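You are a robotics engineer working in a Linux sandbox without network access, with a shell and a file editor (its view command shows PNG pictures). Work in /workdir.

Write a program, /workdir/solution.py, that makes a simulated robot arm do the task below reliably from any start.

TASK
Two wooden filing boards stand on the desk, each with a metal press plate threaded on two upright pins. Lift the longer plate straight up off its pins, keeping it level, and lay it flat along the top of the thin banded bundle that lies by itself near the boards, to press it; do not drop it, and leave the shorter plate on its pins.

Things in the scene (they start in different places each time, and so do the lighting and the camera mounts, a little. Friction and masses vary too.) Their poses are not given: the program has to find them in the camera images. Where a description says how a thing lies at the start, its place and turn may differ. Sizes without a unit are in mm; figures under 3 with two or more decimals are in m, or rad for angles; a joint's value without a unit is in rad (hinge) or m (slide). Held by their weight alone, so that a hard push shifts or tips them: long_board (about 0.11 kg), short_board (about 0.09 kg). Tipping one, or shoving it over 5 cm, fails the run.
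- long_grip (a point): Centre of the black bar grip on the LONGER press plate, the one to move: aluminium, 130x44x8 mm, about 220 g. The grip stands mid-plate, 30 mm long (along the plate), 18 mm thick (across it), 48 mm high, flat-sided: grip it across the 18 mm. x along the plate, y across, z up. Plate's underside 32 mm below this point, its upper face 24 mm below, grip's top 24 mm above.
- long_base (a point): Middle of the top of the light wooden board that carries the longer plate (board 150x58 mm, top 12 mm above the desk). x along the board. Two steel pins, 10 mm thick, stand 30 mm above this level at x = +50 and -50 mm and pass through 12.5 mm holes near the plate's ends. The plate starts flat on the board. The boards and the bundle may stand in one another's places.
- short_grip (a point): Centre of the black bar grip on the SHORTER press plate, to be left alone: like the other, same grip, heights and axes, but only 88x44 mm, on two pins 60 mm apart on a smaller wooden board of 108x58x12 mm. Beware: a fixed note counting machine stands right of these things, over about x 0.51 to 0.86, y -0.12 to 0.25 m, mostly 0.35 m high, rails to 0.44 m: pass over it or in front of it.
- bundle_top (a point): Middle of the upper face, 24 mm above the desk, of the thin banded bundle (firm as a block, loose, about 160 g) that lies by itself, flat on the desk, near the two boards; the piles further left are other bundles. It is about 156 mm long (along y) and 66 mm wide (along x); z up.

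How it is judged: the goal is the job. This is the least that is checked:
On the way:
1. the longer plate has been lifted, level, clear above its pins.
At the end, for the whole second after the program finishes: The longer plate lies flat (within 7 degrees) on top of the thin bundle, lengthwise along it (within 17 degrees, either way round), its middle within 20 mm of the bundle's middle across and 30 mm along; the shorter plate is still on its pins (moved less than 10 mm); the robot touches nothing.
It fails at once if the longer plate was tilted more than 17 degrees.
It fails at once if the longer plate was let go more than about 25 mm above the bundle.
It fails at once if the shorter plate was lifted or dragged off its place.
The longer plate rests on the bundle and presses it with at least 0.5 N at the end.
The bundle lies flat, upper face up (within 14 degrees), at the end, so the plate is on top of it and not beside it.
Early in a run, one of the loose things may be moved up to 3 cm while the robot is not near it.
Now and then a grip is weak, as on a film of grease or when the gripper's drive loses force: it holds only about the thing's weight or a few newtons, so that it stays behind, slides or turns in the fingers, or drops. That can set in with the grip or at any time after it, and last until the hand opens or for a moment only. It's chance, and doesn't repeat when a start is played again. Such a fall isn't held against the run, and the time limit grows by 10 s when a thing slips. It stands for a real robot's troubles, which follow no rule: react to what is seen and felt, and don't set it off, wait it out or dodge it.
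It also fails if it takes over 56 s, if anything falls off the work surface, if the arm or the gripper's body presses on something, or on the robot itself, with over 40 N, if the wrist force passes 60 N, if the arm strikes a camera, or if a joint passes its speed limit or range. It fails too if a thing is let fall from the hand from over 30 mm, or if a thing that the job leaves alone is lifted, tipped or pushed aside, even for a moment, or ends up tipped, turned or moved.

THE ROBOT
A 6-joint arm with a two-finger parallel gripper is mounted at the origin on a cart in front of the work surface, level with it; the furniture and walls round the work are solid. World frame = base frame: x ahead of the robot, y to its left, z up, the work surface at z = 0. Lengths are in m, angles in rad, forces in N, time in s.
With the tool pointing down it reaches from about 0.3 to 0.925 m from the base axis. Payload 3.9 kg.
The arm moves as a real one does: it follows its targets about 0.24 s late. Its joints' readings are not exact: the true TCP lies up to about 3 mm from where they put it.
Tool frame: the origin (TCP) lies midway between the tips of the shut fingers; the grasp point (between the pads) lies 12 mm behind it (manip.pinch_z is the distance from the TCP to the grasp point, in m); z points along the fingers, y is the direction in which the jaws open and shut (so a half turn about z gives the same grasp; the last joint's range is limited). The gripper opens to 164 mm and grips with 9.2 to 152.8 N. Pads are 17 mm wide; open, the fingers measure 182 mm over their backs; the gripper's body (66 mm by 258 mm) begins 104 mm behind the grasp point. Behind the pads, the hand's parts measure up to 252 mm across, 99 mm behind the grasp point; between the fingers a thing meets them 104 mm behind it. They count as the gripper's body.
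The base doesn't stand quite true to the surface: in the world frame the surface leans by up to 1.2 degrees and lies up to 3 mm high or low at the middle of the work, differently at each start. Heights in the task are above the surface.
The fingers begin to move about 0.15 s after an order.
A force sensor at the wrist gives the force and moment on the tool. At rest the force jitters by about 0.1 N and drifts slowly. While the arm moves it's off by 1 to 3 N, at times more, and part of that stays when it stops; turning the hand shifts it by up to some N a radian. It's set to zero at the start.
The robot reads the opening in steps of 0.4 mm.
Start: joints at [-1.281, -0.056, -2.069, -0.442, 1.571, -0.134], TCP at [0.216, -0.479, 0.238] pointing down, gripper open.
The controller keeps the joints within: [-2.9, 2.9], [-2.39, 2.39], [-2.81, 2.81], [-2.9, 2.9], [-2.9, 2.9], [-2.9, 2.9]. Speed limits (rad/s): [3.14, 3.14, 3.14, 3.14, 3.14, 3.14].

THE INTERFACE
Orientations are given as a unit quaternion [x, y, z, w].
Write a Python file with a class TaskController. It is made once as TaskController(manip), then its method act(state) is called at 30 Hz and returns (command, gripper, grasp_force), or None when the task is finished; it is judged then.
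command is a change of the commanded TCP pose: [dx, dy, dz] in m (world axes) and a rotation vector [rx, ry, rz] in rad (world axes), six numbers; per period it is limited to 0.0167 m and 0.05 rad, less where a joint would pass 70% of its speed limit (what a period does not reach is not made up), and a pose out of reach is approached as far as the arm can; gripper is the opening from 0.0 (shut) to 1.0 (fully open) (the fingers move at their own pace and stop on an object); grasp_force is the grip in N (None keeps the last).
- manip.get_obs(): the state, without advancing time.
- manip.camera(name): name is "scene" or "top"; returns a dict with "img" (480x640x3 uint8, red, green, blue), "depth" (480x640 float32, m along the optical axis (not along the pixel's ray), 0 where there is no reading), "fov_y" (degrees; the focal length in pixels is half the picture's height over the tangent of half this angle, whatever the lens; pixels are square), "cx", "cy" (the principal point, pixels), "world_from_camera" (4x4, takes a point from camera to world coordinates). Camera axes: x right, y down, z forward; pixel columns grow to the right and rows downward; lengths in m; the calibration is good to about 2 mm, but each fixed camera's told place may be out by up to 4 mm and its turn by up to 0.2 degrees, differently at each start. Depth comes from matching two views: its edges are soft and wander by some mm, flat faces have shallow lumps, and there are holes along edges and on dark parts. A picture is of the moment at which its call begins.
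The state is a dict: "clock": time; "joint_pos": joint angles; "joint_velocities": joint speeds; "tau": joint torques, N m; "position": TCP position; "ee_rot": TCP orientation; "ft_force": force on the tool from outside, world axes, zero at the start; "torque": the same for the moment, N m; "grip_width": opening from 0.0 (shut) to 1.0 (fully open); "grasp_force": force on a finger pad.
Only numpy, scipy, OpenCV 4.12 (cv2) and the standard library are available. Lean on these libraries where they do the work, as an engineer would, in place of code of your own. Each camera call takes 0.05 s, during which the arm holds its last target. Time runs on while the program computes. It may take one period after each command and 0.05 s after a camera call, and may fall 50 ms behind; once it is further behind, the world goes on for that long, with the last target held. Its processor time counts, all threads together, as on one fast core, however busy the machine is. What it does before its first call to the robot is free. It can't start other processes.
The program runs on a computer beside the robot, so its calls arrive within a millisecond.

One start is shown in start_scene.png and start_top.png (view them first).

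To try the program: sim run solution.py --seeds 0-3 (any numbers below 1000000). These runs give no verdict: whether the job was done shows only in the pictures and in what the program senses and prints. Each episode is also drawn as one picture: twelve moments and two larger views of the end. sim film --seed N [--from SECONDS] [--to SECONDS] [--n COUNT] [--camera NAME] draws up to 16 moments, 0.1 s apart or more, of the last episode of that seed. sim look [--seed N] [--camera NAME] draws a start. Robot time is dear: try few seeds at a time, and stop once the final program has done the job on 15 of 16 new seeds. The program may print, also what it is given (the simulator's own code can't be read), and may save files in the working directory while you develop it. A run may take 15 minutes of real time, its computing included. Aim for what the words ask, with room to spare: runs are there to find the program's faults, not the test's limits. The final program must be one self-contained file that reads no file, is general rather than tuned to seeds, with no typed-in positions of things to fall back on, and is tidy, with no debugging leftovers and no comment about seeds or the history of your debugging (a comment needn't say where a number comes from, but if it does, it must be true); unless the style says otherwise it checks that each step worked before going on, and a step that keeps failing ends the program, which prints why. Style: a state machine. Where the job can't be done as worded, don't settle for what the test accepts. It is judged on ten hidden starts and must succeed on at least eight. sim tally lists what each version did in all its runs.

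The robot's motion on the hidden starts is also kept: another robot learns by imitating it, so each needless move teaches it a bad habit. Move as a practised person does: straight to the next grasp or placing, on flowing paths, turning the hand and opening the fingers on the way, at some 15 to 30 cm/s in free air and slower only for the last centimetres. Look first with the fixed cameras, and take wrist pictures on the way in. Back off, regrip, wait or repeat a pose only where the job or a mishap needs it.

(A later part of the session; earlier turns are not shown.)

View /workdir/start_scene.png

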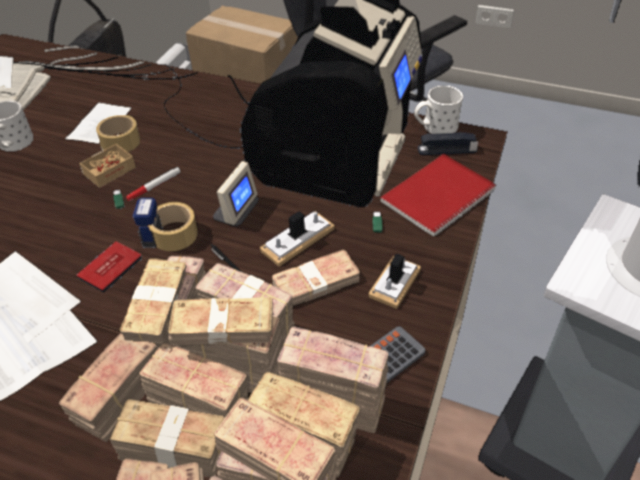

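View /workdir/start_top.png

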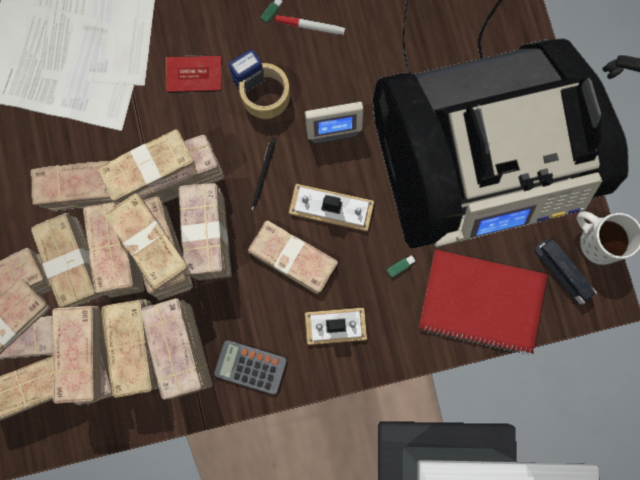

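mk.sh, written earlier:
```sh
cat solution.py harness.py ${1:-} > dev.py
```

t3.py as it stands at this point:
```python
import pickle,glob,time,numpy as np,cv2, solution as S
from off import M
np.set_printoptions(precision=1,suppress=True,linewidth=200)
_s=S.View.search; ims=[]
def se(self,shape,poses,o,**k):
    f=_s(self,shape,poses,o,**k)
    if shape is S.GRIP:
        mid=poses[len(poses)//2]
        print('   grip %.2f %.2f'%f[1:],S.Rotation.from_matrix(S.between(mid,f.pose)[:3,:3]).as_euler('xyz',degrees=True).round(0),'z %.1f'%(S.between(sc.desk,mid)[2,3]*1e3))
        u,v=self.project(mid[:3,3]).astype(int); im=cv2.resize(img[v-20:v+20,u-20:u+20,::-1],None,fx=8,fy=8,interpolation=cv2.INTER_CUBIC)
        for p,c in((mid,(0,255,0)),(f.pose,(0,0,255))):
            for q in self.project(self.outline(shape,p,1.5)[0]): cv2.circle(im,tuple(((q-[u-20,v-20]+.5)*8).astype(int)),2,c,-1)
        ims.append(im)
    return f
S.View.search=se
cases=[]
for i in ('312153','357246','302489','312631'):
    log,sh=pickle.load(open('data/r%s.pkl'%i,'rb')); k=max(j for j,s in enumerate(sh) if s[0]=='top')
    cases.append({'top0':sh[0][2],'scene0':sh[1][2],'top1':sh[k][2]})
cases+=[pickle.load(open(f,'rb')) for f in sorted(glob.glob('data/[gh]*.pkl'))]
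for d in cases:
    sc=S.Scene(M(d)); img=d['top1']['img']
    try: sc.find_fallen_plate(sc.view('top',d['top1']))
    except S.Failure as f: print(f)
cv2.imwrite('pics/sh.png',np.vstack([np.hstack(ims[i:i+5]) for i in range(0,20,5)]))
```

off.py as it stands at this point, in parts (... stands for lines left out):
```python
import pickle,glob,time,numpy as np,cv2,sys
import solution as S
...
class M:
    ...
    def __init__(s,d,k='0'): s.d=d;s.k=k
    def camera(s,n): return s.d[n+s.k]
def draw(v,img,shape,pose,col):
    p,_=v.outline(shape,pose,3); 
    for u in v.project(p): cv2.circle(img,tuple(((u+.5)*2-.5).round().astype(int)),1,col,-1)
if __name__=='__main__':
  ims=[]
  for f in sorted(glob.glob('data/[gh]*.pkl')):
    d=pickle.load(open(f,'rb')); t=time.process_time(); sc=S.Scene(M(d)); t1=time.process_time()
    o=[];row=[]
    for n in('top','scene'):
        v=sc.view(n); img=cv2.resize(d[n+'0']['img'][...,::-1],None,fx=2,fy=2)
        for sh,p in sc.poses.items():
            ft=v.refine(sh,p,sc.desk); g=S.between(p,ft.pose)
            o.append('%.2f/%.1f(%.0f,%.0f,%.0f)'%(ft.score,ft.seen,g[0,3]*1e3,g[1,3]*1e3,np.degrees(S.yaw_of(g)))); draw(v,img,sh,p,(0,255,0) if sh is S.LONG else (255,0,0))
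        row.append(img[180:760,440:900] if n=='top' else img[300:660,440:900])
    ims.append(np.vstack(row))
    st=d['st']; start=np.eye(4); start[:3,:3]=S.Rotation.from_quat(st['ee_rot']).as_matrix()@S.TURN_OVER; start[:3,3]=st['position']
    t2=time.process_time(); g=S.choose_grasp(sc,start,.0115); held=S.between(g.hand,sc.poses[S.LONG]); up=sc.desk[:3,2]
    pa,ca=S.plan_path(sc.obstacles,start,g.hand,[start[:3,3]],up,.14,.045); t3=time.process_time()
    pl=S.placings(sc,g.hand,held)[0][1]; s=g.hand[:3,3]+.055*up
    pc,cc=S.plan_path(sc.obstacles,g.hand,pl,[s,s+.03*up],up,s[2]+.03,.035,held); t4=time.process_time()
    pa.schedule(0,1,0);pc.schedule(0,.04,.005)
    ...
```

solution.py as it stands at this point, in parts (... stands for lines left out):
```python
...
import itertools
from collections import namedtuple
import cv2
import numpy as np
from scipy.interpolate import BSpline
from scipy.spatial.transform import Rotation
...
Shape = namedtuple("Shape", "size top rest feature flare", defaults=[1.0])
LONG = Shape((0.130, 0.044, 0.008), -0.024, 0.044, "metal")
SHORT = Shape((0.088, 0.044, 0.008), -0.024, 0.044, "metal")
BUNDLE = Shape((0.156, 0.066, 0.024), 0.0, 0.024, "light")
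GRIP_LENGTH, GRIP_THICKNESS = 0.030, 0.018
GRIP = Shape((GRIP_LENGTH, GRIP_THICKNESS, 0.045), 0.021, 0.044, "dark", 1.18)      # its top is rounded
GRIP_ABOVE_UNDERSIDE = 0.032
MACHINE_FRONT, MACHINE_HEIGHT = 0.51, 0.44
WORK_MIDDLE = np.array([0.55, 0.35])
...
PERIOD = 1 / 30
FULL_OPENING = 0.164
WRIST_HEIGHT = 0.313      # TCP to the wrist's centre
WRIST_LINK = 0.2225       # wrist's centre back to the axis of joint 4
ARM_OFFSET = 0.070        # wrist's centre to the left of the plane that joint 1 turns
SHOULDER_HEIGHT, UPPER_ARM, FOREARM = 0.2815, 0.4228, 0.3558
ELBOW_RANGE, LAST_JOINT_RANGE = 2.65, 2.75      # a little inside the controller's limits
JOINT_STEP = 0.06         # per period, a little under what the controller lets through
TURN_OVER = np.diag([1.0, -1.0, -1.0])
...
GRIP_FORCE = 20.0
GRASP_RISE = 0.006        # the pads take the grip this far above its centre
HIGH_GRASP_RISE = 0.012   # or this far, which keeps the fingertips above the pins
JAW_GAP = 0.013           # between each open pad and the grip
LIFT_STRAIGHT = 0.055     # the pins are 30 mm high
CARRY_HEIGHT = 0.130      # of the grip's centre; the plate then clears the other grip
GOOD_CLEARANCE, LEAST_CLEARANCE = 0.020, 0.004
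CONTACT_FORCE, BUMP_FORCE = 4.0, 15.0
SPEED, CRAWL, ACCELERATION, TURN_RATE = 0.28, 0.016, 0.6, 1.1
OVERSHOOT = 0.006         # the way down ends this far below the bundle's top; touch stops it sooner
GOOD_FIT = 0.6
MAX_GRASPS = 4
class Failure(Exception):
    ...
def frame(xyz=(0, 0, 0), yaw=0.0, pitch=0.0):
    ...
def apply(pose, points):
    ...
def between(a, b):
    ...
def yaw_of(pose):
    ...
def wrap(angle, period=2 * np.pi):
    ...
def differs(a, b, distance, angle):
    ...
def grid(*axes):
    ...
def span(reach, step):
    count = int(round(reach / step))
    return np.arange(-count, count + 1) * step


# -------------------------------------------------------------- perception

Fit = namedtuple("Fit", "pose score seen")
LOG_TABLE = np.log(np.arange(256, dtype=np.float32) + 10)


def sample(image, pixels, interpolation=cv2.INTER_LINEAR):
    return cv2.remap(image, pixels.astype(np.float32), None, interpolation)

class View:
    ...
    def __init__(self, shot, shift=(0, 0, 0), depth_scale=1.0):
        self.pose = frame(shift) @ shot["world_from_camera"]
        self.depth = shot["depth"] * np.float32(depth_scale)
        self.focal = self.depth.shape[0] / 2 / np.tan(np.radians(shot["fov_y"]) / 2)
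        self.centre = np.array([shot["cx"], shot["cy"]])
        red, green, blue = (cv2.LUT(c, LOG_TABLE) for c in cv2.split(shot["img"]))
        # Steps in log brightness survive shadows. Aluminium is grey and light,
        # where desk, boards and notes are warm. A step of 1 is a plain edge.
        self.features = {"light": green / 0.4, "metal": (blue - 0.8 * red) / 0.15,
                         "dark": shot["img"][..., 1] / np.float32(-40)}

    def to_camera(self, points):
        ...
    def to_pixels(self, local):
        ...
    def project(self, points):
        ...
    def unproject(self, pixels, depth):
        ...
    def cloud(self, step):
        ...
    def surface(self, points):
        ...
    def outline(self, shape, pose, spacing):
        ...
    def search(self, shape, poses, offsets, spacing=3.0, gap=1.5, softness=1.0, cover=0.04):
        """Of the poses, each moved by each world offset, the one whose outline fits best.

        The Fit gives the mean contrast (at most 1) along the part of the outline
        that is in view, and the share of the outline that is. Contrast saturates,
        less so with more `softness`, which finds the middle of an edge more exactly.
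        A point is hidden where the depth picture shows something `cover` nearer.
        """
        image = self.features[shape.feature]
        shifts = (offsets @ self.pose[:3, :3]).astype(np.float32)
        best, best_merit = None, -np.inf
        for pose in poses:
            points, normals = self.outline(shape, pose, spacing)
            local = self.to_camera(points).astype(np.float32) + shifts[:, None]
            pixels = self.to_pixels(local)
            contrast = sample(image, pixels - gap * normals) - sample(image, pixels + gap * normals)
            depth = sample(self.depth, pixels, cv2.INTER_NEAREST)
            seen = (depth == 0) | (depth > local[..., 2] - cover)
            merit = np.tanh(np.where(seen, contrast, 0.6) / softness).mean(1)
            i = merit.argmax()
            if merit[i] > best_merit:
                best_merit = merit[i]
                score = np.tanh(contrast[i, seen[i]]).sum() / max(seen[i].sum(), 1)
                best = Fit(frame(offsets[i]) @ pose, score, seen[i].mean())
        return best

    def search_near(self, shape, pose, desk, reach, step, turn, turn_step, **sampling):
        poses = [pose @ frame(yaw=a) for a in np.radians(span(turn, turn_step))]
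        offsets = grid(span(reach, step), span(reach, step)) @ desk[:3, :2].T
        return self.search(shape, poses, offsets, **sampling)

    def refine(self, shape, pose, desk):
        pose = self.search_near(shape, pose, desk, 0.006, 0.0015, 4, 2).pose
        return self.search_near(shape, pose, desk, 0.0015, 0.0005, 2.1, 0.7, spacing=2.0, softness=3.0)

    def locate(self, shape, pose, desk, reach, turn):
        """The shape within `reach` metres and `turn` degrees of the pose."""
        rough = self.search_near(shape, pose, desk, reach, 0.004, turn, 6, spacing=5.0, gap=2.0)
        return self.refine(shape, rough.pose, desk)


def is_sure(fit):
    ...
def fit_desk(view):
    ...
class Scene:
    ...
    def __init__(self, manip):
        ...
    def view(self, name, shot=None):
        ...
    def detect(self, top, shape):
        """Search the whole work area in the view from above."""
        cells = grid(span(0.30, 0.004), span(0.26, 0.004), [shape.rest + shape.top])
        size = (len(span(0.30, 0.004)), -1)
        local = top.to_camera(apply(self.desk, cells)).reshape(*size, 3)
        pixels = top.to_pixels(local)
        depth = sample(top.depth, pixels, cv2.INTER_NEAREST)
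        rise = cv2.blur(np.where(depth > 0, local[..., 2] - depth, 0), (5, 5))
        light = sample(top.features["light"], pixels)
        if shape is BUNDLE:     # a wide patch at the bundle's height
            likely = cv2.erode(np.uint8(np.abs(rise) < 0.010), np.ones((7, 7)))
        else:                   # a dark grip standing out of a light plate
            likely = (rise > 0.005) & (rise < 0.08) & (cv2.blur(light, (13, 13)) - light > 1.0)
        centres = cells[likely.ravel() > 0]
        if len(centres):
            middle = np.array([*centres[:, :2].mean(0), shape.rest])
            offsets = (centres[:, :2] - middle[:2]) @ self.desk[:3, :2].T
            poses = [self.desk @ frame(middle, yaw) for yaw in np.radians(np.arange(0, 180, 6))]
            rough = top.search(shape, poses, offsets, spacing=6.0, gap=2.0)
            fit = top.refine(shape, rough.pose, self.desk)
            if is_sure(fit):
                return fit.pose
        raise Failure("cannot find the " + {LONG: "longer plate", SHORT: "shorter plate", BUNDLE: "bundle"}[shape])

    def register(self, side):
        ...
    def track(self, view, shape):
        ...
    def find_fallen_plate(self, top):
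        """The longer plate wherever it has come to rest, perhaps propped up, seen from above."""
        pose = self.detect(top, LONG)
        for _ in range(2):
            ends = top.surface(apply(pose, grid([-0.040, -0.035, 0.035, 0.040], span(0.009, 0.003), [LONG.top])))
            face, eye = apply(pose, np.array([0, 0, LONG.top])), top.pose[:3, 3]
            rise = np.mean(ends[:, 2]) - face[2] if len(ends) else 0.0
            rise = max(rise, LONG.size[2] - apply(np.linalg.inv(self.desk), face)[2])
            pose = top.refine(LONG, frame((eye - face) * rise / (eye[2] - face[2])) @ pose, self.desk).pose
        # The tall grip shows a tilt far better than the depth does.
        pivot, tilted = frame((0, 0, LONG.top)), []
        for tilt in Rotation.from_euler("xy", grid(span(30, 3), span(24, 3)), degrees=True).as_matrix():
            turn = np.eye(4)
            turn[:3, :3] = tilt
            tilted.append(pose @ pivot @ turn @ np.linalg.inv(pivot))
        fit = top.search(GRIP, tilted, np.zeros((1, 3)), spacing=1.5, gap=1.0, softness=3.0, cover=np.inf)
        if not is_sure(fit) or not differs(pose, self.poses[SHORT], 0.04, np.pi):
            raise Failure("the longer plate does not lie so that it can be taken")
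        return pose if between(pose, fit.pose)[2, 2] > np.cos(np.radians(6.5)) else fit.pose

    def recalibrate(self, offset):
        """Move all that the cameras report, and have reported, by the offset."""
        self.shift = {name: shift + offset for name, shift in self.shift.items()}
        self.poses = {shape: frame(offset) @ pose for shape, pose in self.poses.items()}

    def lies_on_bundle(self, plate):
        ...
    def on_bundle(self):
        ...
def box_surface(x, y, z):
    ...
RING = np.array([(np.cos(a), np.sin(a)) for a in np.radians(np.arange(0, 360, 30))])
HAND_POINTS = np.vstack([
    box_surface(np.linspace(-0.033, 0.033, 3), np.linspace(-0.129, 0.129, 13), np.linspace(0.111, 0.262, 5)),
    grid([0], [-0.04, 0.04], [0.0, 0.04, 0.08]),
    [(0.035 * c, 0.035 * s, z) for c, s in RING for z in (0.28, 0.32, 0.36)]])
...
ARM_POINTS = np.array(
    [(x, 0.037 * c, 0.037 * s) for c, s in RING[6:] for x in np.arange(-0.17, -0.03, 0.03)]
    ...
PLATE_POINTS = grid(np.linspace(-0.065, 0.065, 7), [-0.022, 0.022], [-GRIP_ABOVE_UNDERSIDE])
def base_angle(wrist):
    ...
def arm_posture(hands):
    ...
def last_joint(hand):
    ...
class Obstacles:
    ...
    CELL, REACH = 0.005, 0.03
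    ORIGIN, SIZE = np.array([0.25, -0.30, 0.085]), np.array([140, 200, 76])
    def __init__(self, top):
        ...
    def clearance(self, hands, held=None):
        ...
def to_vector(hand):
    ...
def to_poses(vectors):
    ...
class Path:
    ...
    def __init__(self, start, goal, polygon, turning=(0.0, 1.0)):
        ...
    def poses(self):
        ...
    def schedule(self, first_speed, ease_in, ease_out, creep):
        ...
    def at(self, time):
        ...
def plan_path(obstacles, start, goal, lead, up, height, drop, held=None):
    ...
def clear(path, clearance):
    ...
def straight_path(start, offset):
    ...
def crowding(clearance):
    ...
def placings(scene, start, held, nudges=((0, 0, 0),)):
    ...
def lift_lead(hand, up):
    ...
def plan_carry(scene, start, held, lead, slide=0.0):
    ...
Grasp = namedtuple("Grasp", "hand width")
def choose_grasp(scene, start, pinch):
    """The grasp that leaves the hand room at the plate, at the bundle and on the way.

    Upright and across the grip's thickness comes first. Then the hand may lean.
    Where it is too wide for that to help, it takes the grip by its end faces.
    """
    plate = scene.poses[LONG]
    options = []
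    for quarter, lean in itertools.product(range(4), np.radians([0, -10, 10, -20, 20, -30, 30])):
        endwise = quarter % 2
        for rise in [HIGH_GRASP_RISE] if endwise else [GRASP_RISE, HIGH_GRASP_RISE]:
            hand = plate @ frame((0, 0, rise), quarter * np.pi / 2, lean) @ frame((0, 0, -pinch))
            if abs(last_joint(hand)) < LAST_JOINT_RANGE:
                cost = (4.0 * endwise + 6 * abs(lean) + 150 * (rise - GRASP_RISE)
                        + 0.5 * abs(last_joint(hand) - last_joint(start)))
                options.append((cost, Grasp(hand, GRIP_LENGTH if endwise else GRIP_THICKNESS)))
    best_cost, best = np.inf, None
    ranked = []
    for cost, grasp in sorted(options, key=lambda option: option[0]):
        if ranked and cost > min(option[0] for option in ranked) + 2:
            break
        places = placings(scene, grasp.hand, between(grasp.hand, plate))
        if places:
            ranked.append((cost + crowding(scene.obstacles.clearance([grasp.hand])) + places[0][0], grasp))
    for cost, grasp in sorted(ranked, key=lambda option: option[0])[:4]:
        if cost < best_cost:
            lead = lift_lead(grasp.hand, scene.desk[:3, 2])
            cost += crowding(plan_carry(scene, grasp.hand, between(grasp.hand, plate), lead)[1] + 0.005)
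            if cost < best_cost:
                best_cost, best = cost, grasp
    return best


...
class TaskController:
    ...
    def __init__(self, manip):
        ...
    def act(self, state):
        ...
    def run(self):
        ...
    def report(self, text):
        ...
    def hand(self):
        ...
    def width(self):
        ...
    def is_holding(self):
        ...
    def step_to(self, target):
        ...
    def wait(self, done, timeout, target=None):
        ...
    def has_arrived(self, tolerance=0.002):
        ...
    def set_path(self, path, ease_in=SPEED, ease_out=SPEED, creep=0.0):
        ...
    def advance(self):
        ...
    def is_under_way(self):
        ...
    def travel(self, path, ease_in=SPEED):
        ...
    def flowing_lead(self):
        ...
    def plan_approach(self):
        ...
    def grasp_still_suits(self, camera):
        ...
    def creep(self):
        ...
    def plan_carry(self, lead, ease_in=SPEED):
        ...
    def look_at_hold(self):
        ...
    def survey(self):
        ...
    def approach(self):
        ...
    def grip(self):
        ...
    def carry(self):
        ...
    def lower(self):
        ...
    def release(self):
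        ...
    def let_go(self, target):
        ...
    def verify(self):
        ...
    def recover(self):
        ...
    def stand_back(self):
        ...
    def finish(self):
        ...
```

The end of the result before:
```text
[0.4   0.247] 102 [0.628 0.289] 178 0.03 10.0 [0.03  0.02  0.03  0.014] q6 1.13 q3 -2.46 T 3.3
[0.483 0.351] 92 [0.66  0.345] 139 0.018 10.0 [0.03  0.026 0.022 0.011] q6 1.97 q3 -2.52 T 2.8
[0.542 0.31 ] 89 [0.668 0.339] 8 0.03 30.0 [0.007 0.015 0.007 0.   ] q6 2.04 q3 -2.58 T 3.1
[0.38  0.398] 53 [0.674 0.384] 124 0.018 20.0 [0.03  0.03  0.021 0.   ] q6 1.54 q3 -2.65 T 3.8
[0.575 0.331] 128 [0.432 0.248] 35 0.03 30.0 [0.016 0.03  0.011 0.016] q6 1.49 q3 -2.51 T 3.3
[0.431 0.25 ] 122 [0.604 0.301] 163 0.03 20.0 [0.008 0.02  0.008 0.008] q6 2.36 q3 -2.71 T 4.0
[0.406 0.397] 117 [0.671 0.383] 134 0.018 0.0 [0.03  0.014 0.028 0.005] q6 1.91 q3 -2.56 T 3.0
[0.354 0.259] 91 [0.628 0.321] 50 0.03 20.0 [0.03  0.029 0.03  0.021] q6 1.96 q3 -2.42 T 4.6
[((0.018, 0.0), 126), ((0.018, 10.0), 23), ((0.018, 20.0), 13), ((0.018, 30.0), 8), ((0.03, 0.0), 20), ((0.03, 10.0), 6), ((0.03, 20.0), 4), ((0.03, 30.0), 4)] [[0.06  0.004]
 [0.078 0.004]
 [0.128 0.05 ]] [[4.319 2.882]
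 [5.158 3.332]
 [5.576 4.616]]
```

```bash
cd /workdir; sh mk.sh inj_drop.py; sim run dev.py --seeds 3,31 | grep -v drawn; sh mk.sh; sim run dev.py --seeds 0,100-104 | grep -v -e drawn -e printed; sed -n '/state machine/,$p' solution.py | sed -n '/^# ----/,$p' | sed -n '/^class TaskController/,$p'
```

```text
seed 3: ran (10.73 s, 0.13 s of it while the program computed)
  peaks (forces smoothed over 0.04 s; joint_speed as a share of its limit): {'wrist_N': 6.6, 'joint_speed': 0.36}
  printed:
       moved 0.156 [21.  -8.   0.4] -0.0
       grasp w 0.018 [ 0.389  0.321  0.034  1.361 -0.004 -0.019] clr 0.030
       recal [ 0.7 -0.1  0. ]
       inhand 0.91 0.85 [-0. -0. -2.] tilt 0
    6.2 s: the plate has slipped out
    STOPPED stand_back the longer plate does not lie so that it can be taken
       id 312153 survey@0.0 approach@0.0 grip@4.4 carry@4.8 recover@6.2 stand_back@6.7
       peak {'recover': 7} q3 -2.58 end err [ 2.5 20.   7.4]
seed 31: ran (16.57 s, 0.31 s of it while the program computed)
  peaks (forces smoothed over 0.04 s; joint_speed as a share of its limit): {'wrist_N': 8.18, 'joint_speed': 0.32}
  printed:
       moved 0.156 [-16.    7.   -0.3] 0.0
       grasp w 0.03 [ 0.503  0.389  0.044  0.419 -0.194 -0.003] clr 0.030
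       recal [-0.  0. -0.]
       inhand 0.89 0.75 [ 0. -0. -2.] tilt 0
    6.6 s: the plate has slipped out
       moved 0.156 [ 6.  -2.   0.1] 8.0
       fallen [0.573 0.367] z 37.8 [73. -3. -6.]
       onbundle [  6.8  80.7 -18.2] 26.0
       grasp w 0.03 [ 0.577  0.366  0.04  -0.323 -0.469  0.071] clr 0.028
       inhand 0.56 0.81 [ 0.3 -0.6  6. ] tilt 0
       inhand 0.39 1.00 [ -0.2   0.4 -10. ] tilt 0
       touched True dz 9.7 clr 0.026
       onbundle [ 4.9  6.2 -0. ] -2.1
    15.0 s: the plate lies on the bundle
       id 281292 survey@0.0 approach@0.0 grip@4.8 carry@5.2 recover@6.6 stand_back@7.1 approach@9.0 grip@11.7 carry@12.1 lower@13.5 release@14.1 verify@14.9 finish@15.0
       peak {'grip': 8, 'carry': 5, 'release': 9} q3 -2.54 end err [ 0.2 -0.7 -1.5]
2 run
seed 0: ran (10.47 s, 0.2 s of it while the program computed)
  peaks (forces smoothed over 0.04 s; joint_speed as a share of its limit): {'wrist_N': 10.9, 'joint_speed': 0.25}
       moved 0.156 [  2.  -14.5  -0.2] -0.7
    3.4 s: something has moved; changing course
       grasp w 0.03 [ 0.569  0.402  0.047 -0.607 -0.166  0.009] clr 0.030
       recal [0.6 0.9 0. ]
       inhand 0.89 0.90 [ 0.  0. -4.] tilt 0
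       inhand 0.80 0.91 [-0.  0. -4.] tilt 0
       touched True dz 1.3 clr 0.026
       onbundle [ 0.4 -0.3  0. ] -0.0
    8.9 s: the plate lies on the bundle
       id 337726 survey@0.0 approach@0.0 grip@5.0 carry@5.4 lower@7.0 release@8.0 verify@8.8 finish@8.9
       peak {'release': 13} q3 -2.45 end err [ 0.1 -0.4 -1.5]
seed 100: ran (10.75 s, 0.22 s of it while the program computed)
  peaks (forces smoothed over 0.04 s; joint_speed as a share of its limit): {'wrist_N': 14.41, 'joint_speed': 0.39}
       moved 0.156 [11.  19.  -0.2] -0.7
       grasp w 0.018 [0.525 0.359 0.039 1.175 0.007 0.01 ] clr 0.030
       recal [-0.  0.  0.]
       inhand 0.92 0.78 [-0. -0. -4.] tilt 0
       inhand 0.47 0.90 [-0.  0. -4.] tilt 0
       touched True dz 1.4 clr 0.030
       onbundle [4.7 6.2 0. ] -0.6
    9.2 s: the plate lies on the bundle
       id 322386 survey@0.0 approach@0.0 grip@4.9 carry@5.3 lower@7.3 release@8.2 verify@9.1 finish@9.2
       peak {'release': 18} q3 -2.51 end err [ 0.1 -0.5 -1.6]
seed 101: ran (11.23 s, 0.2 s of it while the program computed)
  peaks (forces smoothed over 0.04 s; joint_speed as a share of its limit): {'wrist_N': 13.8, 'joint_speed': 0.29}
       moved 0.156 [-24.    1.5  -0.5] 0.0
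       grasp w 0.018 [ 0.452  0.358  0.036  2.072  0.017 -0.013] clr 0.030
       recal [-0.2 -0.1 -0. ]
       inhand 0.92 0.86 [-0. -0. -4.] tilt 0
       inhand 0.82 0.96 [ 0.  0. -6.] tilt 0
       touched True dz 0.6 clr 0.030
       onbundle [ 0.7 -2.7  0. ] -0.0
    9.6 s: the plate lies on the bundle
       id 293548 survey@0.0 approach@0.0 grip@5.8 carry@6.2 lower@7.8 release@8.7 verify@9.6 finish@9.6
       peak {'release': 16} q3 -2.55 end err [ 0.3 -0.8 -1.5]
seed 102: ran (10.71 s, 0.21 s of it while the program computed)
  peaks (forces smoothed over 0.04 s; joint_speed as a share of its limit): {'wrist_N': 10.7, 'joint_speed': 0.29}
       moved 0.156 [-22.5  -3.   -0. ] -0.0
       grasp w 0.018 [ 0.5    0.343  0.038  1.583 -0.012 -0.001] clr 0.030
       recal [0. 0. 0.]
       inhand 0.89 0.85 [-0. -0. -2.] tilt 0
       inhand 0.84 0.89 [-0.  0. -2.] tilt 0
       touched True dz 0.8 clr 0.030
       onbundle [ 1.2 -1.1  0. ] -1.4
    9.1 s: the plate lies on the bundle
       id 343295 survey@0.0 approach@0.0 grip@5.4 carry@5.8 lower@7.3 release@8.2 verify@9.1 finish@9.1
       peak {'carry': 5, 'release': 18} q3 -2.53 end err [ 0.  -0.4 -1.6]
seed 103: ran (11.05 s, 0.18 s of it while the program computed)
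  peaks (forces smoothed over 0.04 s; joint_speed as a share of its limit): {'wrist_N': 15.57, 'joint_speed': 0.27}
       moved 0.156 [17.  -2.   0.2] -0.0
       grasp w 0.018 [ 0.546  0.309  0.038  1.955  0.002 -0.009] clr 0.030
       recal [0.3 0.1 0. ]
       inhand 0.88 0.90 [-0. -0. -4.] tilt 0
       inhand 0.86 0.92 [-0.  0. -6.] tilt 0
       touched True dz 1.4 clr 0.030
       onbundle [-0.1 -0.2  0. ] -1.3
    9.4 s: the plate lies on the bundle
       id 312767 survey@0.0 approach@0.0 grip@5.7 carry@6.1 lower@7.7 release@8.5 verify@9.4 finish@9.4
       peak {'grip': 6, 'release': 23} q3 -2.53 end err [-0.  -0.5 -1.6]
seed 104: ran (10.88 s, 0.22 s of it while the program computed)
  peaks (forces smoothed over 0.04 s; joint_speed as a share of its limit): {'wrist_N': 14.39, 'joint_speed': 0.33}
       moved 0.156 [-21.5 -12.5   0.1] -0.7
       grasp w 0.018 [ 0.591  0.348  0.037  1.314 -0.005  0.012] clr 0.030
       recal [ 4.  -1.1 -0.1]
       inhand 0.90 0.88 [-0. -0. -2.] tilt 0
       inhand 0.82 0.88 [ 0.  0. -4.] tilt 0
       touched True dz 1.4 clr 0.030
       onbundle [1.8 0.6 0. ] -1.3
    9.2 s: the plate lies on the bundle
       id 327227 survey@0.0 approach@0.0 grip@5.0 carry@5.4 lower@7.5 release@8.3 verify@9.2 finish@9.2
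       peak {'carry': 5, 'release': 17} q3 -2.52 end err [-0.3 -0.1 -1.6]
6 run
class TaskController:
    """survey > approach > grip > carry > lower > release > verify

    Each state is a generator that yields the robot's commands and returns the
    next state. A lost plate or a bump leads to recover, and if the plate cannot
    be seen from there, to stand_back; both lead back to approach.
    """

    def __init__(self, manip):
        self.manip = manip
        self.obs = self.command = None
        self.velocity = np.zeros(3)
        self.opening = FULL_OPENING
        self.scene = self.up = self.grasp = self.held = self.path = None
        self.path_time = self.path_clock = self.to_go = self.slide = 0.0
        self.tries = 0
        self.touched_down = False
        self.machine = self.run()

    def act(self, state):
        self.obs = state
        return next(self.machine, None)

    def run(self):
        self.command = self.hand()
        state = self.survey
        try:
            while state is not None:
                state = yield from state()
        except Failure as failure:
            print(f"Stopped in {state.__name__}: {failure}")

    def report(self, text):
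        print(f"{self.obs['clock']:.1f} s: {text}")

    # Sensing and moving.

    def hand(self):
        pose = frame(self.obs["position"])
        pose[:3, :3] = Rotation.from_quat(self.obs["ee_rot"]).as_matrix() @ TURN_OVER
        return pose

    def width(self):
        return self.obs["grip_width"] * FULL_OPENING

    def is_holding(self):
        return self.width() > self.grasp.width - 0.005

    def step_to(self, target):
        """One period's command, small enough for the arm to carry it out in full."""
        move = target[:3, 3] - self.command[:3, 3]
        turn = Rotation.from_matrix(target[:3, :3] @ self.command[:3, :3].T).as_rotvec()
        joint = np.abs(wrap(np.diff(arm_posture(np.array([self.command, target]))[0], axis=0))).max()
        excess = max(1.0, np.linalg.norm(move) / 0.016, np.linalg.norm(turn) / 0.048, joint / JOINT_STEP)
        move, turn = move / excess, turn / excess
        self.command[:3, 3] += move
        self.command[:3, :3] = Rotation.from_rotvec(turn).as_matrix() @ self.command[:3, :3]
        return np.r_[move, turn], self.opening / FULL_OPENING, GRIP_FORCE

    def wait(self, done, timeout, target=None):
        """Stay at the target until done() or the time is up; returns done()."""
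        self.velocity = np.zeros(3)
        target = self.command.copy() if target is None else target
        end = self.obs["clock"] + timeout
        while not done() and self.obs["clock"] < end:
            yield self.step_to(target)
        return done()

    def has_arrived(self, tolerance=0.002):
        return not differs(self.hand(), self.command, tolerance, 0.02)

    def set_path(self, path, ease_in=SPEED, ease_out=SPEED, creep=0.0):
        path.schedule(np.linalg.norm(self.velocity), ease_in, ease_out, creep)
        self.path, self.path_time, self.to_go = path, 0.0, path.length
        self.path_clock = self.manip.get_obs()["clock"] - PERIOD

    def advance(self):
        """The next command along the path. Time spent on a picture is made up."""
        self.path_time += np.clip(self.obs["clock"] - self.path_clock, PERIOD, 3 * PERIOD)
        self.path_clock = self.obs["clock"]
        target, self.to_go = self.path.at(self.path_time)
        self.velocity = (self.path.at(self.path_time + PERIOD)[0] - target)[:3, 3] / PERIOD
        return self.step_to(target)

    def is_under_way(self):
        return self.to_go > 1e-6 or differs(self.command, self.path.at(np.inf)[0], 1e-5, 1e-3)

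    def travel(self, path, ease_in=SPEED):
        self.set_path(path, ease_in)
        while self.is_under_way():
            yield self.advance()

    def flowing_lead(self):
        """First points for a path that carries on from the present motion."""
        here = self.command[:3, 3].copy()
        return [here, here + 0.15 * self.velocity] if self.velocity.any() else [here]

    def plan_approach(self):
        self.grasp = choose_grasp(self.scene, self.command, self.manip.pinch_z)
        self.opening = self.grasp.width + 2 * JAW_GAP
        plan = plan_path(self.scene.obstacles, self.command, self.grasp.hand, self.flowing_lead(), self.up,
                         height=min(self.command[2, 3], 0.14), drop=0.045)
        self.set_path(clear(*plan), ease_out=2 * CRAWL)

    def grasp_still_suits(self, camera):
        """Look for things that have been nudged, and see whether that spoils the chosen grasp."""
        view = self.scene.view(camera)
        plate_moved, bundle_moved = self.scene.track(view, LONG), self.scene.track(view, BUNDLE)
        if plate_moved or not bundle_moved:
            return not plate_moved
        goal = placings(self.scene, self.grasp.hand, between(self.grasp.hand, self.scene.poses[LONG]))[0][1]
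        return self.scene.obstacles.clearance([goal]) > 0.75 * GOOD_CLEARANCE

    def creep(self):
        """The last stretch of the way down, in which the plate may touch the bundle."""
        return OVERSHOOT + self.slide + 0.005

    def plan_carry(self, lead, ease_in=SPEED):
        plan = plan_carry(self.scene, self.command, self.held, lead, self.slide)
        self.set_path(clear(*plan), ease_in, CRAWL, self.creep())

    def look_at_hold(self):
        """Measure how far the plate has slid down in the fingers; returns the view and whether it has."""
        self.obs = self.manip.get_obs()
        plate, view = self.hand() @ self.held, self.scene.view("scene")
        fit = view.search(LONG, [plate], -np.arange(-0.006, 0.036, 0.002)[:, None] * self.up, softness=2.0)
        slide = -between(plate, fit.pose)[2, 3]
        has_slid = is_sure(fit) and slide > self.slide + 0.009
        if has_slid:
            self.report(f"the plate hangs {1000 * slide:.0f} mm lower in the fingers")
            self.slide = slide
        return view, has_slid

    # The states.

    def survey(self):
        for last in (False, False, True):
            try:
                self.scene = Scene(self.manip)
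                break
            except Failure:
                if last:
                    raise
                yield from self.wait(lambda: False, 0.3)
        self.up = self.scene.desk[:3, 2]
        return self.approach

    def approach(self):
        self.tries += 1
        if self.tries > MAX_GRASPS:
            raise Failure(f"the plate is not in place after {MAX_GRASPS} tries")
        self.plan_approach()
        # Cameras, and how far from the grasp to look again at things that may have been nudged.
        looks = [("top", 0.45), ("scene", 0.22), ("scene", 0.06)] if self.tries == 1 else []
        rest_force = self.obs["ft_force"]
        while self.is_under_way() or not self.has_arrived():
            if looks and self.to_go < looks[0][1]:
                if not self.grasp_still_suits(looks.pop(0)[0]):
                    self.report("something has moved; changing course")
                    self.plan_approach()
            if np.linalg.norm(self.obs["ft_force"] - rest_force) > BUMP_FORCE:
                self.report("bumped on the way to the plate")
                return self.recover
            if self.path_time > self.path.times[-1] + 0.6:
                if self.has_arrived(0.006):
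                    break
                self.report("the hand did not reach the plate")
                return self.recover
            yield self.advance()
        return self.grip

    def grip(self):
        self.opening = 0.0
        yield from self.wait(lambda: self.obs["grasp_force"] > 0.7 * GRIP_FORCE, 1.2)
        if self.obs["grasp_force"] < 0.7 * GRIP_FORCE or abs(self.width() - self.grasp.width) > 0.004:
            self.report("the fingers have no firm hold of the grip")
            return self.recover
        # The jaws have centred the plate, so any offset seen across them is the cameras' error.
        view, plate = self.scene.view("scene"), self.scene.poses[LONG]
        self.held, self.slide = between(self.grasp.hand, plate), 0.0
        self.scene.track(view, BUNDLE)
        fit = view.refine(LONG, plate, self.scene.desk)
        if is_sure(fit) and self.tries == 1:
            jaws = self.grasp.hand[:3, 1]
            self.scene.recalibrate(jaws * (jaws @ (plate - fit.pose)[:3, 3]))
        return self.carry

    def carry(self):
        start_height = self.command[2, 3]
        self.plan_carry(lift_lead(self.command, self.up), ease_in=0.04)
        rest_force = self.obs["ft_force"]
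        checked_lift = checked_arrival = False
        while self.to_go > 0.03 + self.slide:
            if not self.is_holding():
                self.report("the plate has slipped out")
                return self.recover
            if np.linalg.norm(self.obs["ft_force"] - rest_force) > BUMP_FORCE:
                yield from self.wait(lambda: False, 0.3, self.hand())
                raise Failure("the hand or the plate has run into something")
            if not checked_lift and self.obs["position"][2] > start_height + 0.045:
                checked_lift = True
                view, has_slid = self.look_at_hold()
                if self.scene.track(view, BUNDLE) or has_slid:
                    self.plan_carry(self.flowing_lead())
            elif not checked_arrival and self.to_go < 0.06 + self.creep():
                checked_arrival = True
                if self.look_at_hold()[1]:      # the same way down, but slow from higher up
                    self.path.schedule(SPEED, SPEED, CRAWL, self.creep())
                    self.path_time = np.interp(self.path.length - self.to_go, self.path.run, self.path.times)
            yield self.advance()
        return self.lower

    def lower(self):
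        forces = [self.obs["ft_force"][2]]
        self.touched_down = False
        while self.is_under_way() or not self.has_arrived(0.001):
            if not self.is_holding():
                self.report("the plate has slipped out")
                return self.recover
            # The force is noisy while the arm is fast, so only a firm one counts higher up.
            gap = between(self.scene.on_bundle(), self.hand() @ self.held)[2, 3] - self.slide
            if self.obs["ft_force"][2] - np.median(forces) > (CONTACT_FORCE if gap < 0.010 else 2 * CONTACT_FORCE):
                self.touched_down = True
                break
            if self.path_time > self.path.times[-1] + 0.6:
                break
            forces.append(self.obs["ft_force"][2])
            yield self.advance()
        return self.release

    def release(self):
        hand = self.hand()
        gap = between(self.scene.on_bundle(), hand @ self.held)
        self.scene.poses[LONG] = self.scene.on_bundle() @ frame((*gap[:2, 3], 0), yaw_of(gap))
        yield from self.let_go(hand)
        yield from self.travel(straight_path(self.command, 0.06 * self.up), ease_in=0.08)
        return self.verify

    def let_go(self, target):
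        self.opening = self.grasp.width + 2 * JAW_GAP
        if not (yield from self.wait(lambda: self.width() > self.grasp.width + 0.010, 1.5, target)):
            raise Failure("the fingers do not open")

    def verify(self):
        yield from self.wait(lambda: self.has_arrived(0.015), 0.5)
        view = self.scene.view("scene")
        fit = view.refine(LONG, self.scene.poses[LONG], self.scene.desk)
        if fit.seen > 0.4 and fit.score > GOOD_FIT and self.scene.lies_on_bundle(fit.pose):
            return self.finish
        if fit.seen <= 0.4 and self.touched_down:
            self.report("the plate is partly hidden, but was felt to land")
            return self.finish
        self.report("the plate is not seen on the bundle")
        return self.stand_back

    def recover(self):
        """Open, get the fingers above the grips, and look where the plate is likely to be."""
        hand = self.hand()
        yield from self.let_go(hand if self.command[2, 3] < hand[2, 3] else self.command.copy())
        if self.command[2, 3] < 0.095:
            yield from self.travel(straight_path(self.command, (0.11 - self.command[2, 3]) * self.up), ease_in=0.08)
        yield from self.wait(lambda: self.has_arrived(0.01), 0.6)
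        view, scene = self.scene.view("scene"), self.scene
        fit = view.locate(LONG, scene.poses[LONG], scene.desk, 0.024, 12)
        if is_sure(fit) and fit.score > 0.8 and not differs(fit.pose, scene.poses[LONG], 0.007, np.radians(5)):
            return self.approach
        scene.track(view, BUNDLE)
        fit = view.locate(LONG, scene.on_bundle(), scene.desk, 0.024, 12)
        if is_sure(fit) and fit.score > 0.75 and scene.lies_on_bundle(fit.pose):
            return self.finish
        return self.stand_back

    def stand_back(self):
        """Clear the view from above and search the whole work area."""
        place = np.array([MACHINE_FRONT - 0.14, 0.03, 0.16])
        goal = frame(place, base_angle(place))
        here = self.command[:3, 3].copy()
        plan = plan_path(self.scene.obstacles, self.command, goal, [here, here + 0.05 * self.up], self.up,
                         height=place[2], drop=0.0)
        yield from self.travel(clear(*plan))
        yield from self.wait(lambda: self.has_arrived(0.03), 0.6)
        view = self.scene.view("top")
        self.scene.poses[LONG] = self.scene.find_fallen_plate(view)
        self.scene.track(view, BUNDLE)
        return self.finish if self.scene.lies_on_bundle(self.scene.poses[LONG]) else self.approach

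    def finish(self):
        self.report("the plate lies on the bundle")
        yield from self.wait(self.has_arrived, 0.3)
```

```bash
cd /workdir; sed -i "s/for i in ('312153','357246','302489','312631')/for i in ('312153','281292')/; s/^cases+=.*//; s/^cv2.imwrite.*/cv2.imwrite('pics\/sh.png',np.hstack([cv2.resize(d['top1']['img'][170:350,240:420,::-1],None,fx=3,fy=3) for d in cases]+[cv2.resize(i,(540,540)) for i in ims]))/" t3.py; cat >> t3.py <<'E'
d=cases[0]; sc=S.Scene(M(d)); v=sc.view('top',d['top1']); print(sc.poses[S.SHORT][:3,3]*1e3, sc.detect(v,S.LONG)[:3,3]*1e3)
for dx in (0,.0007,-.0007):
    sc=S.Scene(M(d)); sc.recalibrate(np.array([dx,-.0001,0])); v=sc.view('top',d['top1'])
    try: print(sc.detect(v,S.LONG)[:3,3]*1e3); sc.find_fallen_plate(v)
    except S.Failure as f: print(f)
E
python3 t3.py
```

View /workdir/pics/sh.png

```text
   grip 0.58 1.00 [24.  3.  0.] z 83.4
the longer plate does not lie so that it can be taken
   grip 0.87 1.00 [-6. -3. -0.] z 37.7
[507.3 327.   41.7] [502.2 337.5  41.6]
[502.2 337.   41.6]
   grip 0.58 1.00 [24.  3.  0.] z 83.4
the longer plate does not lie so that it can be taken
[503.2 337.5  41.7]
   grip 0.54 1.00 [24.  3.  0.] z 83.9
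the longer plate does not lie so that it can be taken
[501.7 337.5  41.6]
   grip 0.59 1.00 [24.  3.  0.] z 83.7
the longer plate does not lie so that it can be taken
```

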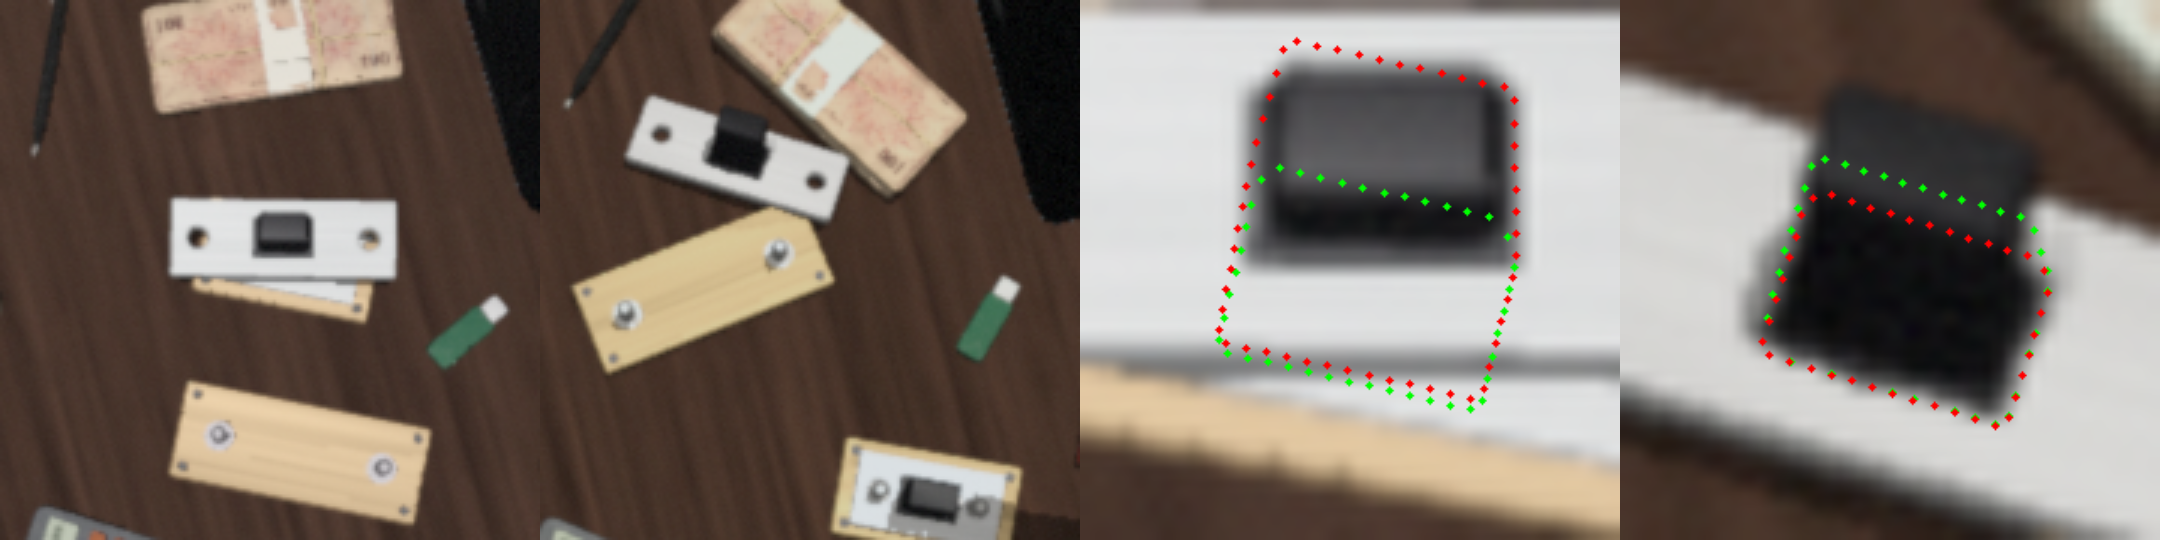

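```bash
cd /workdir; python3 - <<'E'
exec(open('ed.py').read())
rep('''            rough = top.search(shape, poses, offsets, spacing=6.0, gap=2.0)
            fit = top.refine(shape, rough.pose, self.desk)
''','''            rough = top.search(shape, poses, offsets, spacing=6.0, gap=2.0, cover=np.inf)
            fit = top.refine(shape, rough.pose, self.desk, cover=np.inf)
''')
block("    def refine(self","    def locate",'''    def refine(self, shape, pose, desk, **sampling):
        pose = self.search_near(shape, pose, desk, 0.006, 0.0015, 4, 2, **sampling).pose
        return self.search_near(shape, pose, desk, 0.0015, 0.0005, 2.1, 0.7, spacing=2.0, softness=3.0, **sampling)

''')
block("        # The tall grip","    def recalibrate",'''        # The tall grip shows a tilt far better than the depth does. Its outline grows
        # as it tilts, so the longest stretch of matching edge wins.
        pivot, options = frame((0, 0, LONG.top)), []
        for tilt in Rotation.from_euler("xy", grid(span(30, 3), span(24, 3)), degrees=True).as_matrix():
            turn = np.eye(4)
            turn[:3, :3] = tilt
            tilted = pose @ pivot @ turn @ np.linalg.inv(pivot)
            fit = top.search(GRIP, [tilted], np.zeros((1, 3)), spacing=1.5, gap=1.0, cover=np.inf)
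            options.append((fit.score * fit.perimeter, fit))
        fit = max(options, key=lambda option: option[0])[1]
        if fit.score < GOOD_FIT or not differs(pose, self.poses[SHORT], 0.04, np.pi):
            raise Failure("the longer plate does not lie so that it can be taken")
        return pose if between(pose, fit.pose)[2, 2] > np.cos(np.radians(6.5)) else fit.pose

''')
rep('"pose score seen"','"pose score seen perimeter"')
rep("score, seen[i].mean())","score, seen[i].mean(), cv2.arcLength(pixels[i].astype(np.float32), True))")
rep("that is in view, and the share of the outline that is. Contrast saturates,\n        less so with more","that is in view, the share that is, and the outline's length in pixels. Contrast\n        saturates, less so with more")
rep('''"dark": shot["img"][..., 1] / np.float32(-40)''','''"dark": shot["img"][..., 1] / np.float32(-80)''')
save()
E
cat > t3.py <<'E'
import pickle,glob,time,numpy as np,cv2, solution as S
from off import M
np.set_printoptions(precision=1,suppress=True,linewidth=200)
cases=[];ims=[]
for i in ('312153','281292','357246','302489','312631'):
    log,sh=pickle.load(open('data/r%s.pkl'%i,'rb')); k=max(j for j,s in enumerate(sh) if s[0]=='top')
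    cases.append({'top0':sh[0][2],'scene0':sh[1][2],'top1':sh[k][2]})
cases+=[pickle.load(open(f,'rb')) for f in sorted(glob.glob('data/[gh]*.pkl'))][:15]
for d in cases:
    sc=S.Scene(M(d)); img=d['top1']['img']; v=sc.view('top',d['top1']); t=time.time()
    try: p=sc.find_fallen_plate(v)
    except S.Failure as f: print(f); ims.append(np.zeros((320,320,3),np.uint8)); continue
    g=S.between(sc.desk,p); print('z %.1f'%(g[2,3]*1e3),S.Rotation.from_matrix(g[:3,:3]).as_euler('ZYX',degrees=True),'%.2f'%(time.time()-t))
    u,w=v.project(p[:3,3]).astype(int); im=cv2.resize(img[w-20:w+20,u-20:u+20,::-1],None,fx=8,fy=8,interpolation=cv2.INTER_CUBIC)
    for q in v.project(v.outline(S.GRIP,p,1.5)[0]): cv2.circle(im,tuple(((q-[u-20,w-20]+.5)*8).astype(int)),2,(0,0,255),-1)
    ims.append(im)
cv2.imwrite('pics/sh.png',np.hstack(ims[:5]))
E
python3 t3.py
```

View /workdir/pics/sh.png

```text
the longer plate does not lie so that it can be taken
z 36.8 [73.3  3.  15. ] 0.09
z 44.8 [90.  9.  6.] 0.09
z 32.3 [91.3  0.   0. ] 0.08
z 35.9 [88.6  3.   6. ] 0.08
z 45.1 [94.  0.  0.] 0.08
z 41.7 [55.3  0.   0. ] 0.08
z 45.5 [89.3  6.   3. ] 0.09
z 39.8 [78.  0.  0.] 0.09
z 43.1 [64.  0.  0.] 0.09
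z 42.4 [66.7  0.   0. ] 0.09
z 43.1 [88.  0.  0.] 0.08
z 44.3 [68.7  0.   0. ] 0.09
z 41.8 [114.   0.   0.] 0.09
z 41.2 [72.7  0.   0. ] 0.10
z 46.2 [49.3  3.  -6. ] 0.09
z 44.5 [91.4  0.   0. ] 0.08
z 42.8 [69.3  0.   0. ] 0.09
z 44.4 [118.7   0.    0. ] 0.09
z 47.4 [84.7  6.   3. ] 0.10
```

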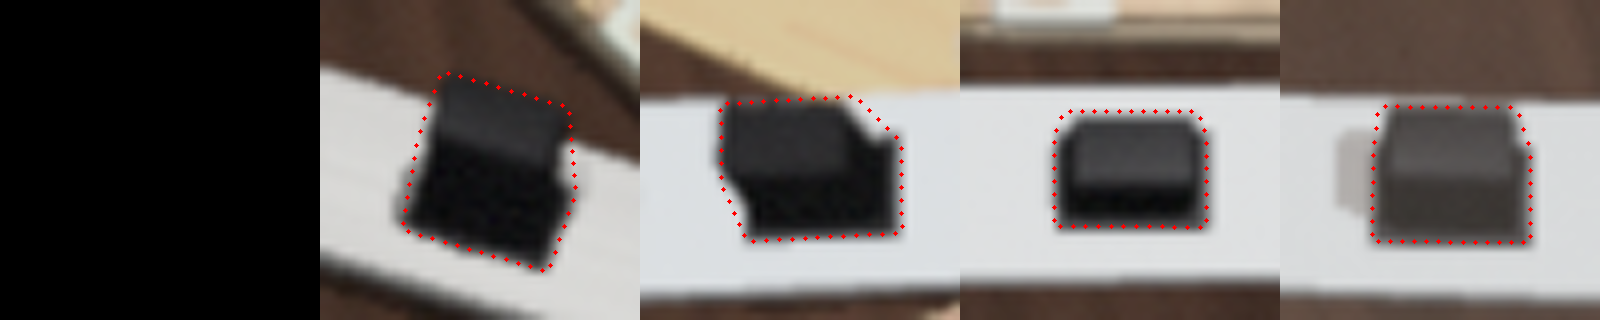

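```bash
cd /workdir; python3 - <<'E'
exec(open('ed.py').read())
rep("(rise < 0.08)","(rise < 0.12)")
rep("if fit.score < GOOD_FIT or not differs","if fit.score < 0.75 * GOOD_FIT or not differs")
rep('''    def plan_carry(self, lead, ease_in=SPEED):
        plan =''','''    def set_carry_path(self, lead, ease_in=SPEED):
        plan =''')
s=s.replace("self.plan_carry(","self.set_carry_path(").replace("plan_approach(","set_approach_path(")
rep('''A lost plate or a bump leads to recover, and if the plate cannot
    be seen from there, to stand_back; both lead back to approach.''','''A lost plate or a missed grasp leads to recover, and if the plate is
    not seen from there, to stand_back; both lead back to approach or on to finish.''')
rep("lower > release > verify\n","lower > release > verify > finish\n")
rep('''    best_cost, best = np.inf, None
    ranked = []
''','''    ranked = []
''')
rep('''    for cost, grasp in sorted(ranked''','''    best_cost, best = np.inf, None
    for cost, grasp in sorted(ranked''')
rep('''        print(f"{self.obs['clock']:.1f} s: {text}")''','''        print(f"{self.obs['clock']:.1f} s: {text}")''')
rep('''        self.opening = self.grasp.width + 2 * JAW_GAP
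        plan = plan_path''','''        if self.grasp.width == GRIP_LENGTH:
            self.report("no room for the hand across the grip; taking it by its ends")
        self.opening = self.grasp.width + 2 * JAW_GAP
        plan = plan_path''')
# the helper belongs with the other helpers, not among the states
i=s.index("    def let_go("); j=s.index("    def verify(")
h=s[i:j]; s=s[:i]+s[j:]
rep("    # The states.\n",h+"    # The states.\n")
save()
E
python3 t3.py | head -3; sed -i 's/pa.schedule(0,1,0);pc.schedule(0,.04,.005)/pa.schedule(0,1,.03,0);pc.schedule(0,.04,.016,.005)/' off.py; python3 off.py | grep -o -E "^[gh][0-9]+ gap \[[^]]*\]|t [0-9.]+ [0-9.]+" | paste - -; python3 -m pyflakes solution.py; awk 'length>120' solution.py; sh mk.sh inj_drop.py; sim run dev.py --seeds 3
```

```text
z 98.6 [88.7  0.   0. ] 0.08
z 36.8 [73.3  3.  15. ] 0.09
z 44.8 [90.  9.  6.] 0.08
g00 gap [-6.5  6. ]	t 0.26 0.19
g01 gap [-8.5 -2.5]	t 0.23 0.17
g02 gap [ 5.  -3.5]	t 0.22 0.13
g03 gap [4. 0.]	t 0.22 0.13
g04 gap [ 7.  -4.5]	t 0.24 0.19
g05 gap [ 6.5 -1. ]	t 0.22 0.20
g06 gap [ 4.5 -1.5]	t 0.23 0.18
g07 gap [-4.5  0.5]	t 0.23 0.19
h281292 gap [-2.5 -8. ]	t 0.22 0.17
h296250 gap [-4. -2.]	t 0.23 0.17
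h303397 gap [-3.5 -6.5]	t 0.22 0.17
h312531 gap [-3.   1.5]	t 0.22 0.18
h321082 gap [ 3.5 -7.5]	t 0.22 0.20
h328650 gap [0.5 0. ]	t 0.22 0.19
h335359 gap [-1.5  4.5]	t 0.22 0.13
h336113 gap [-4.  5.]	t 0.22 0.18
                best = Fit(frame(offsets[i]) @ pose, score, seen[i].mean(), cv2.arcLength(pixels[i].astype(np.float32), True))
seed 3: ran (12.6 s, 0.13 s of it while the program computed)
  peaks (forces smoothed over 0.04 s; joint_speed as a share of its limit): {'wrist_N': 12.0, 'joint_speed': 0.28}
  printed:
       moved 0.156 [21.  -8.   0.4] -0.0
       grasp w 0.018 [ 0.389  0.321  0.034  1.361 -0.004 -0.019] clr 0.030
       recal [ 0.7 -0.1  0. ]
    5.4 s: the plate has slipped out
       grasp w 0.018 [ 0.39   0.321  0.034  1.361 -0.004 -0.019] clr 0.030
       inhand 0.85 0.91 [-0. -0. -2.] tilt 0
       inhand 0.93 0.85 [-0.  0. -2.] tilt 0
       touched True dz 0.6 clr 0.026
       onbundle [ 0.8 -3.7  0. ] -0.7
    11.0 s: the plate lies on the bundle
       id 312153 survey@0.0 approach@0.0 grip@4.4 carry@4.8 recover@5.4 approach@5.8 grip@6.8 carry@7.2 lower@9.1 release@10.1 verify@11.0 finish@11.0
       peak {'release': 14} q3 -2.58 end err [ 0.3 -0.8 -1.4]
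seed 3 drawn, picture: /workdir/pics/film_50_3.png
1 run
```

```bash
cd /workdir; python3 - <<'E'
exec(open('ed.py').read())
rep('''                best = Fit(frame(offsets[i]) @ pose, score, seen[i].mean(), cv2.arcLength(pixels[i].astype(np.float32), True))''','''                perimeter = cv2.arcLength(pixels[i].astype(np.float32), True)
                best = Fit(frame(offsets[i]) @ pose, score, seen[i].mean(), perimeter)''')
save()
E
sh mk.sh inj_drop.py; sim run dev.py --seeds 3; sim run solution.py --seeds 2000-2007
```

```text
seed 3: ran (17.95 s, 0.22 s of it while the program computed)
  peaks (forces smoothed over 0.04 s; joint_speed as a share of its limit): {'wrist_N': 9.68, 'joint_speed': 0.43}
  printed:
       moved 0.156 [21.  -8.   0.4] -0.0
       grasp w 0.018 [ 0.389  0.321  0.034  1.361 -0.004 -0.019] clr 0.030
       recal [ 0.6 -0.1  0. ]
       inhand 0.94 0.84 [-0. -0. -4.] tilt 0
    6.3 s: the plate has slipped out
       fallen [0.493 0.445] z 32.0 [39.  0.  0.]
       onbundle [130.3 133.  -24. ] -58.7
       grasp w 0.018 [ 0.493  0.445  0.024  0.686 -0.015 -0.012] clr 0.021
       inhand 0.90 0.60 [-0.  0. -2.] tilt 0
       inhand 0.88 0.87 [ 0. -0.  0.] tilt 0
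       touched True dz 0.5 clr 0.026
       onbundle [-1.8 -3.  -0. ] -1.3
    16.4 s: the plate lies on the bundle
       id 312153 survey@0.0 approach@0.0 grip@4.4 carry@4.8 recover@6.3 stand_back@6.7 approach@9.3 grip@12.2 carry@12.6 lower@14.5 release@15.4 verify@16.3 finish@16.4
       peak {'carry': 5, 'recover': 7, 'release': 11} q3 -2.58 end err [ 0.3 -0.8 -1.4]
seed 3 drawn, picture: /workdir/pics/film_51_3.png
1 run
seed 2000: ran (11.03 s, 0.18 s of it while the program computed)
  peaks (forces smoothed over 0.04 s; joint_speed as a share of its limit): {'wrist_N': 10.14, 'joint_speed': 0.27}
  printed:
    9.4 s: the plate lies on the bundle
seed 2001: ran (12.22 s, 0.21 s of it while the program computed)
  peaks (forces smoothed over 0.04 s; joint_speed as a share of its limit): {'wrist_N': 15.91, 'joint_speed': 0.34}
  printed:
    8.1 s: the plate hangs 10 mm lower in the fingers
    10.7 s: the plate lies on the bundle
seed 2002: ran (10.96 s, 0.21 s of it while the program computed)
  peaks (forces smoothed over 0.04 s; joint_speed as a share of its limit): {'wrist_N': 11.63, 'joint_speed': 0.27}
  printed:
    9.4 s: the plate lies on the bundle
seed 2003: ran (10.61 s, 0.23 s of it while the program computed)
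  peaks (forces smoothed over 0.04 s; joint_speed as a share of its limit): {'wrist_N': 25.08, 'joint_speed': 0.28}
  printed:
    4.0 s: something has moved; changing course
    9.0 s: the plate lies on the bundle
seed 2004: ran (10.72 s, 0.2 s of it while the program computed)
  peaks (forces smoothed over 0.04 s; joint_speed as a share of its limit): {'wrist_N': 15.14, 'joint_speed': 0.32}
  printed:
    9.1 s: the plate lies on the bundle
seed 2005: ran (11.47 s, 0.22 s of it while the program computed)
  peaks (forces smoothed over 0.04 s; joint_speed as a share of its limit): {'wrist_N': 19.57, 'joint_speed': 0.26}
  printed:
    9.9 s: the plate lies on the bundle
seed 2006: ran (10.24 s, 0.19 s of it while the program computed)
  peaks (forces smoothed over 0.04 s; joint_speed as a share of its limit): {'wrist_N': 3.07, 'joint_speed': 0.29}
  printed:
    8.7 s: the plate lies on the bundle
seed 2007: ran (10.02 s, 0.17 s of it while the program computed)
  peaks (forces smoothed over 0.04 s; joint_speed as a share of its limit): {'wrist_N': 11.12, 'joint_speed': 0.31}
  printed:
    2.0 s: something has moved; changing course
    8.5 s: the plate lies on the bundle
seed 2000 drawn, picture: /workdir/pics/film_59_2000.png
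seed 2001 drawn, picture: /workdir/pics/film_59_2001.png
seed 2002 drawn, picture: /workdir/pics/film_59_2002.png
seed 2003 drawn, picture: /workdir/pics/film_59_2003.png
seed 2004 drawn, picture: /workdir/pics/film_59_2004.png
seed 2005 drawn, picture: /workdir/pics/film_59_2005.png
seed 2006 drawn, picture: /workdir/pics/film_59_2006.png
seed 2007 drawn, picture: /workdir/pics/film_59_2007.png
8 run
```

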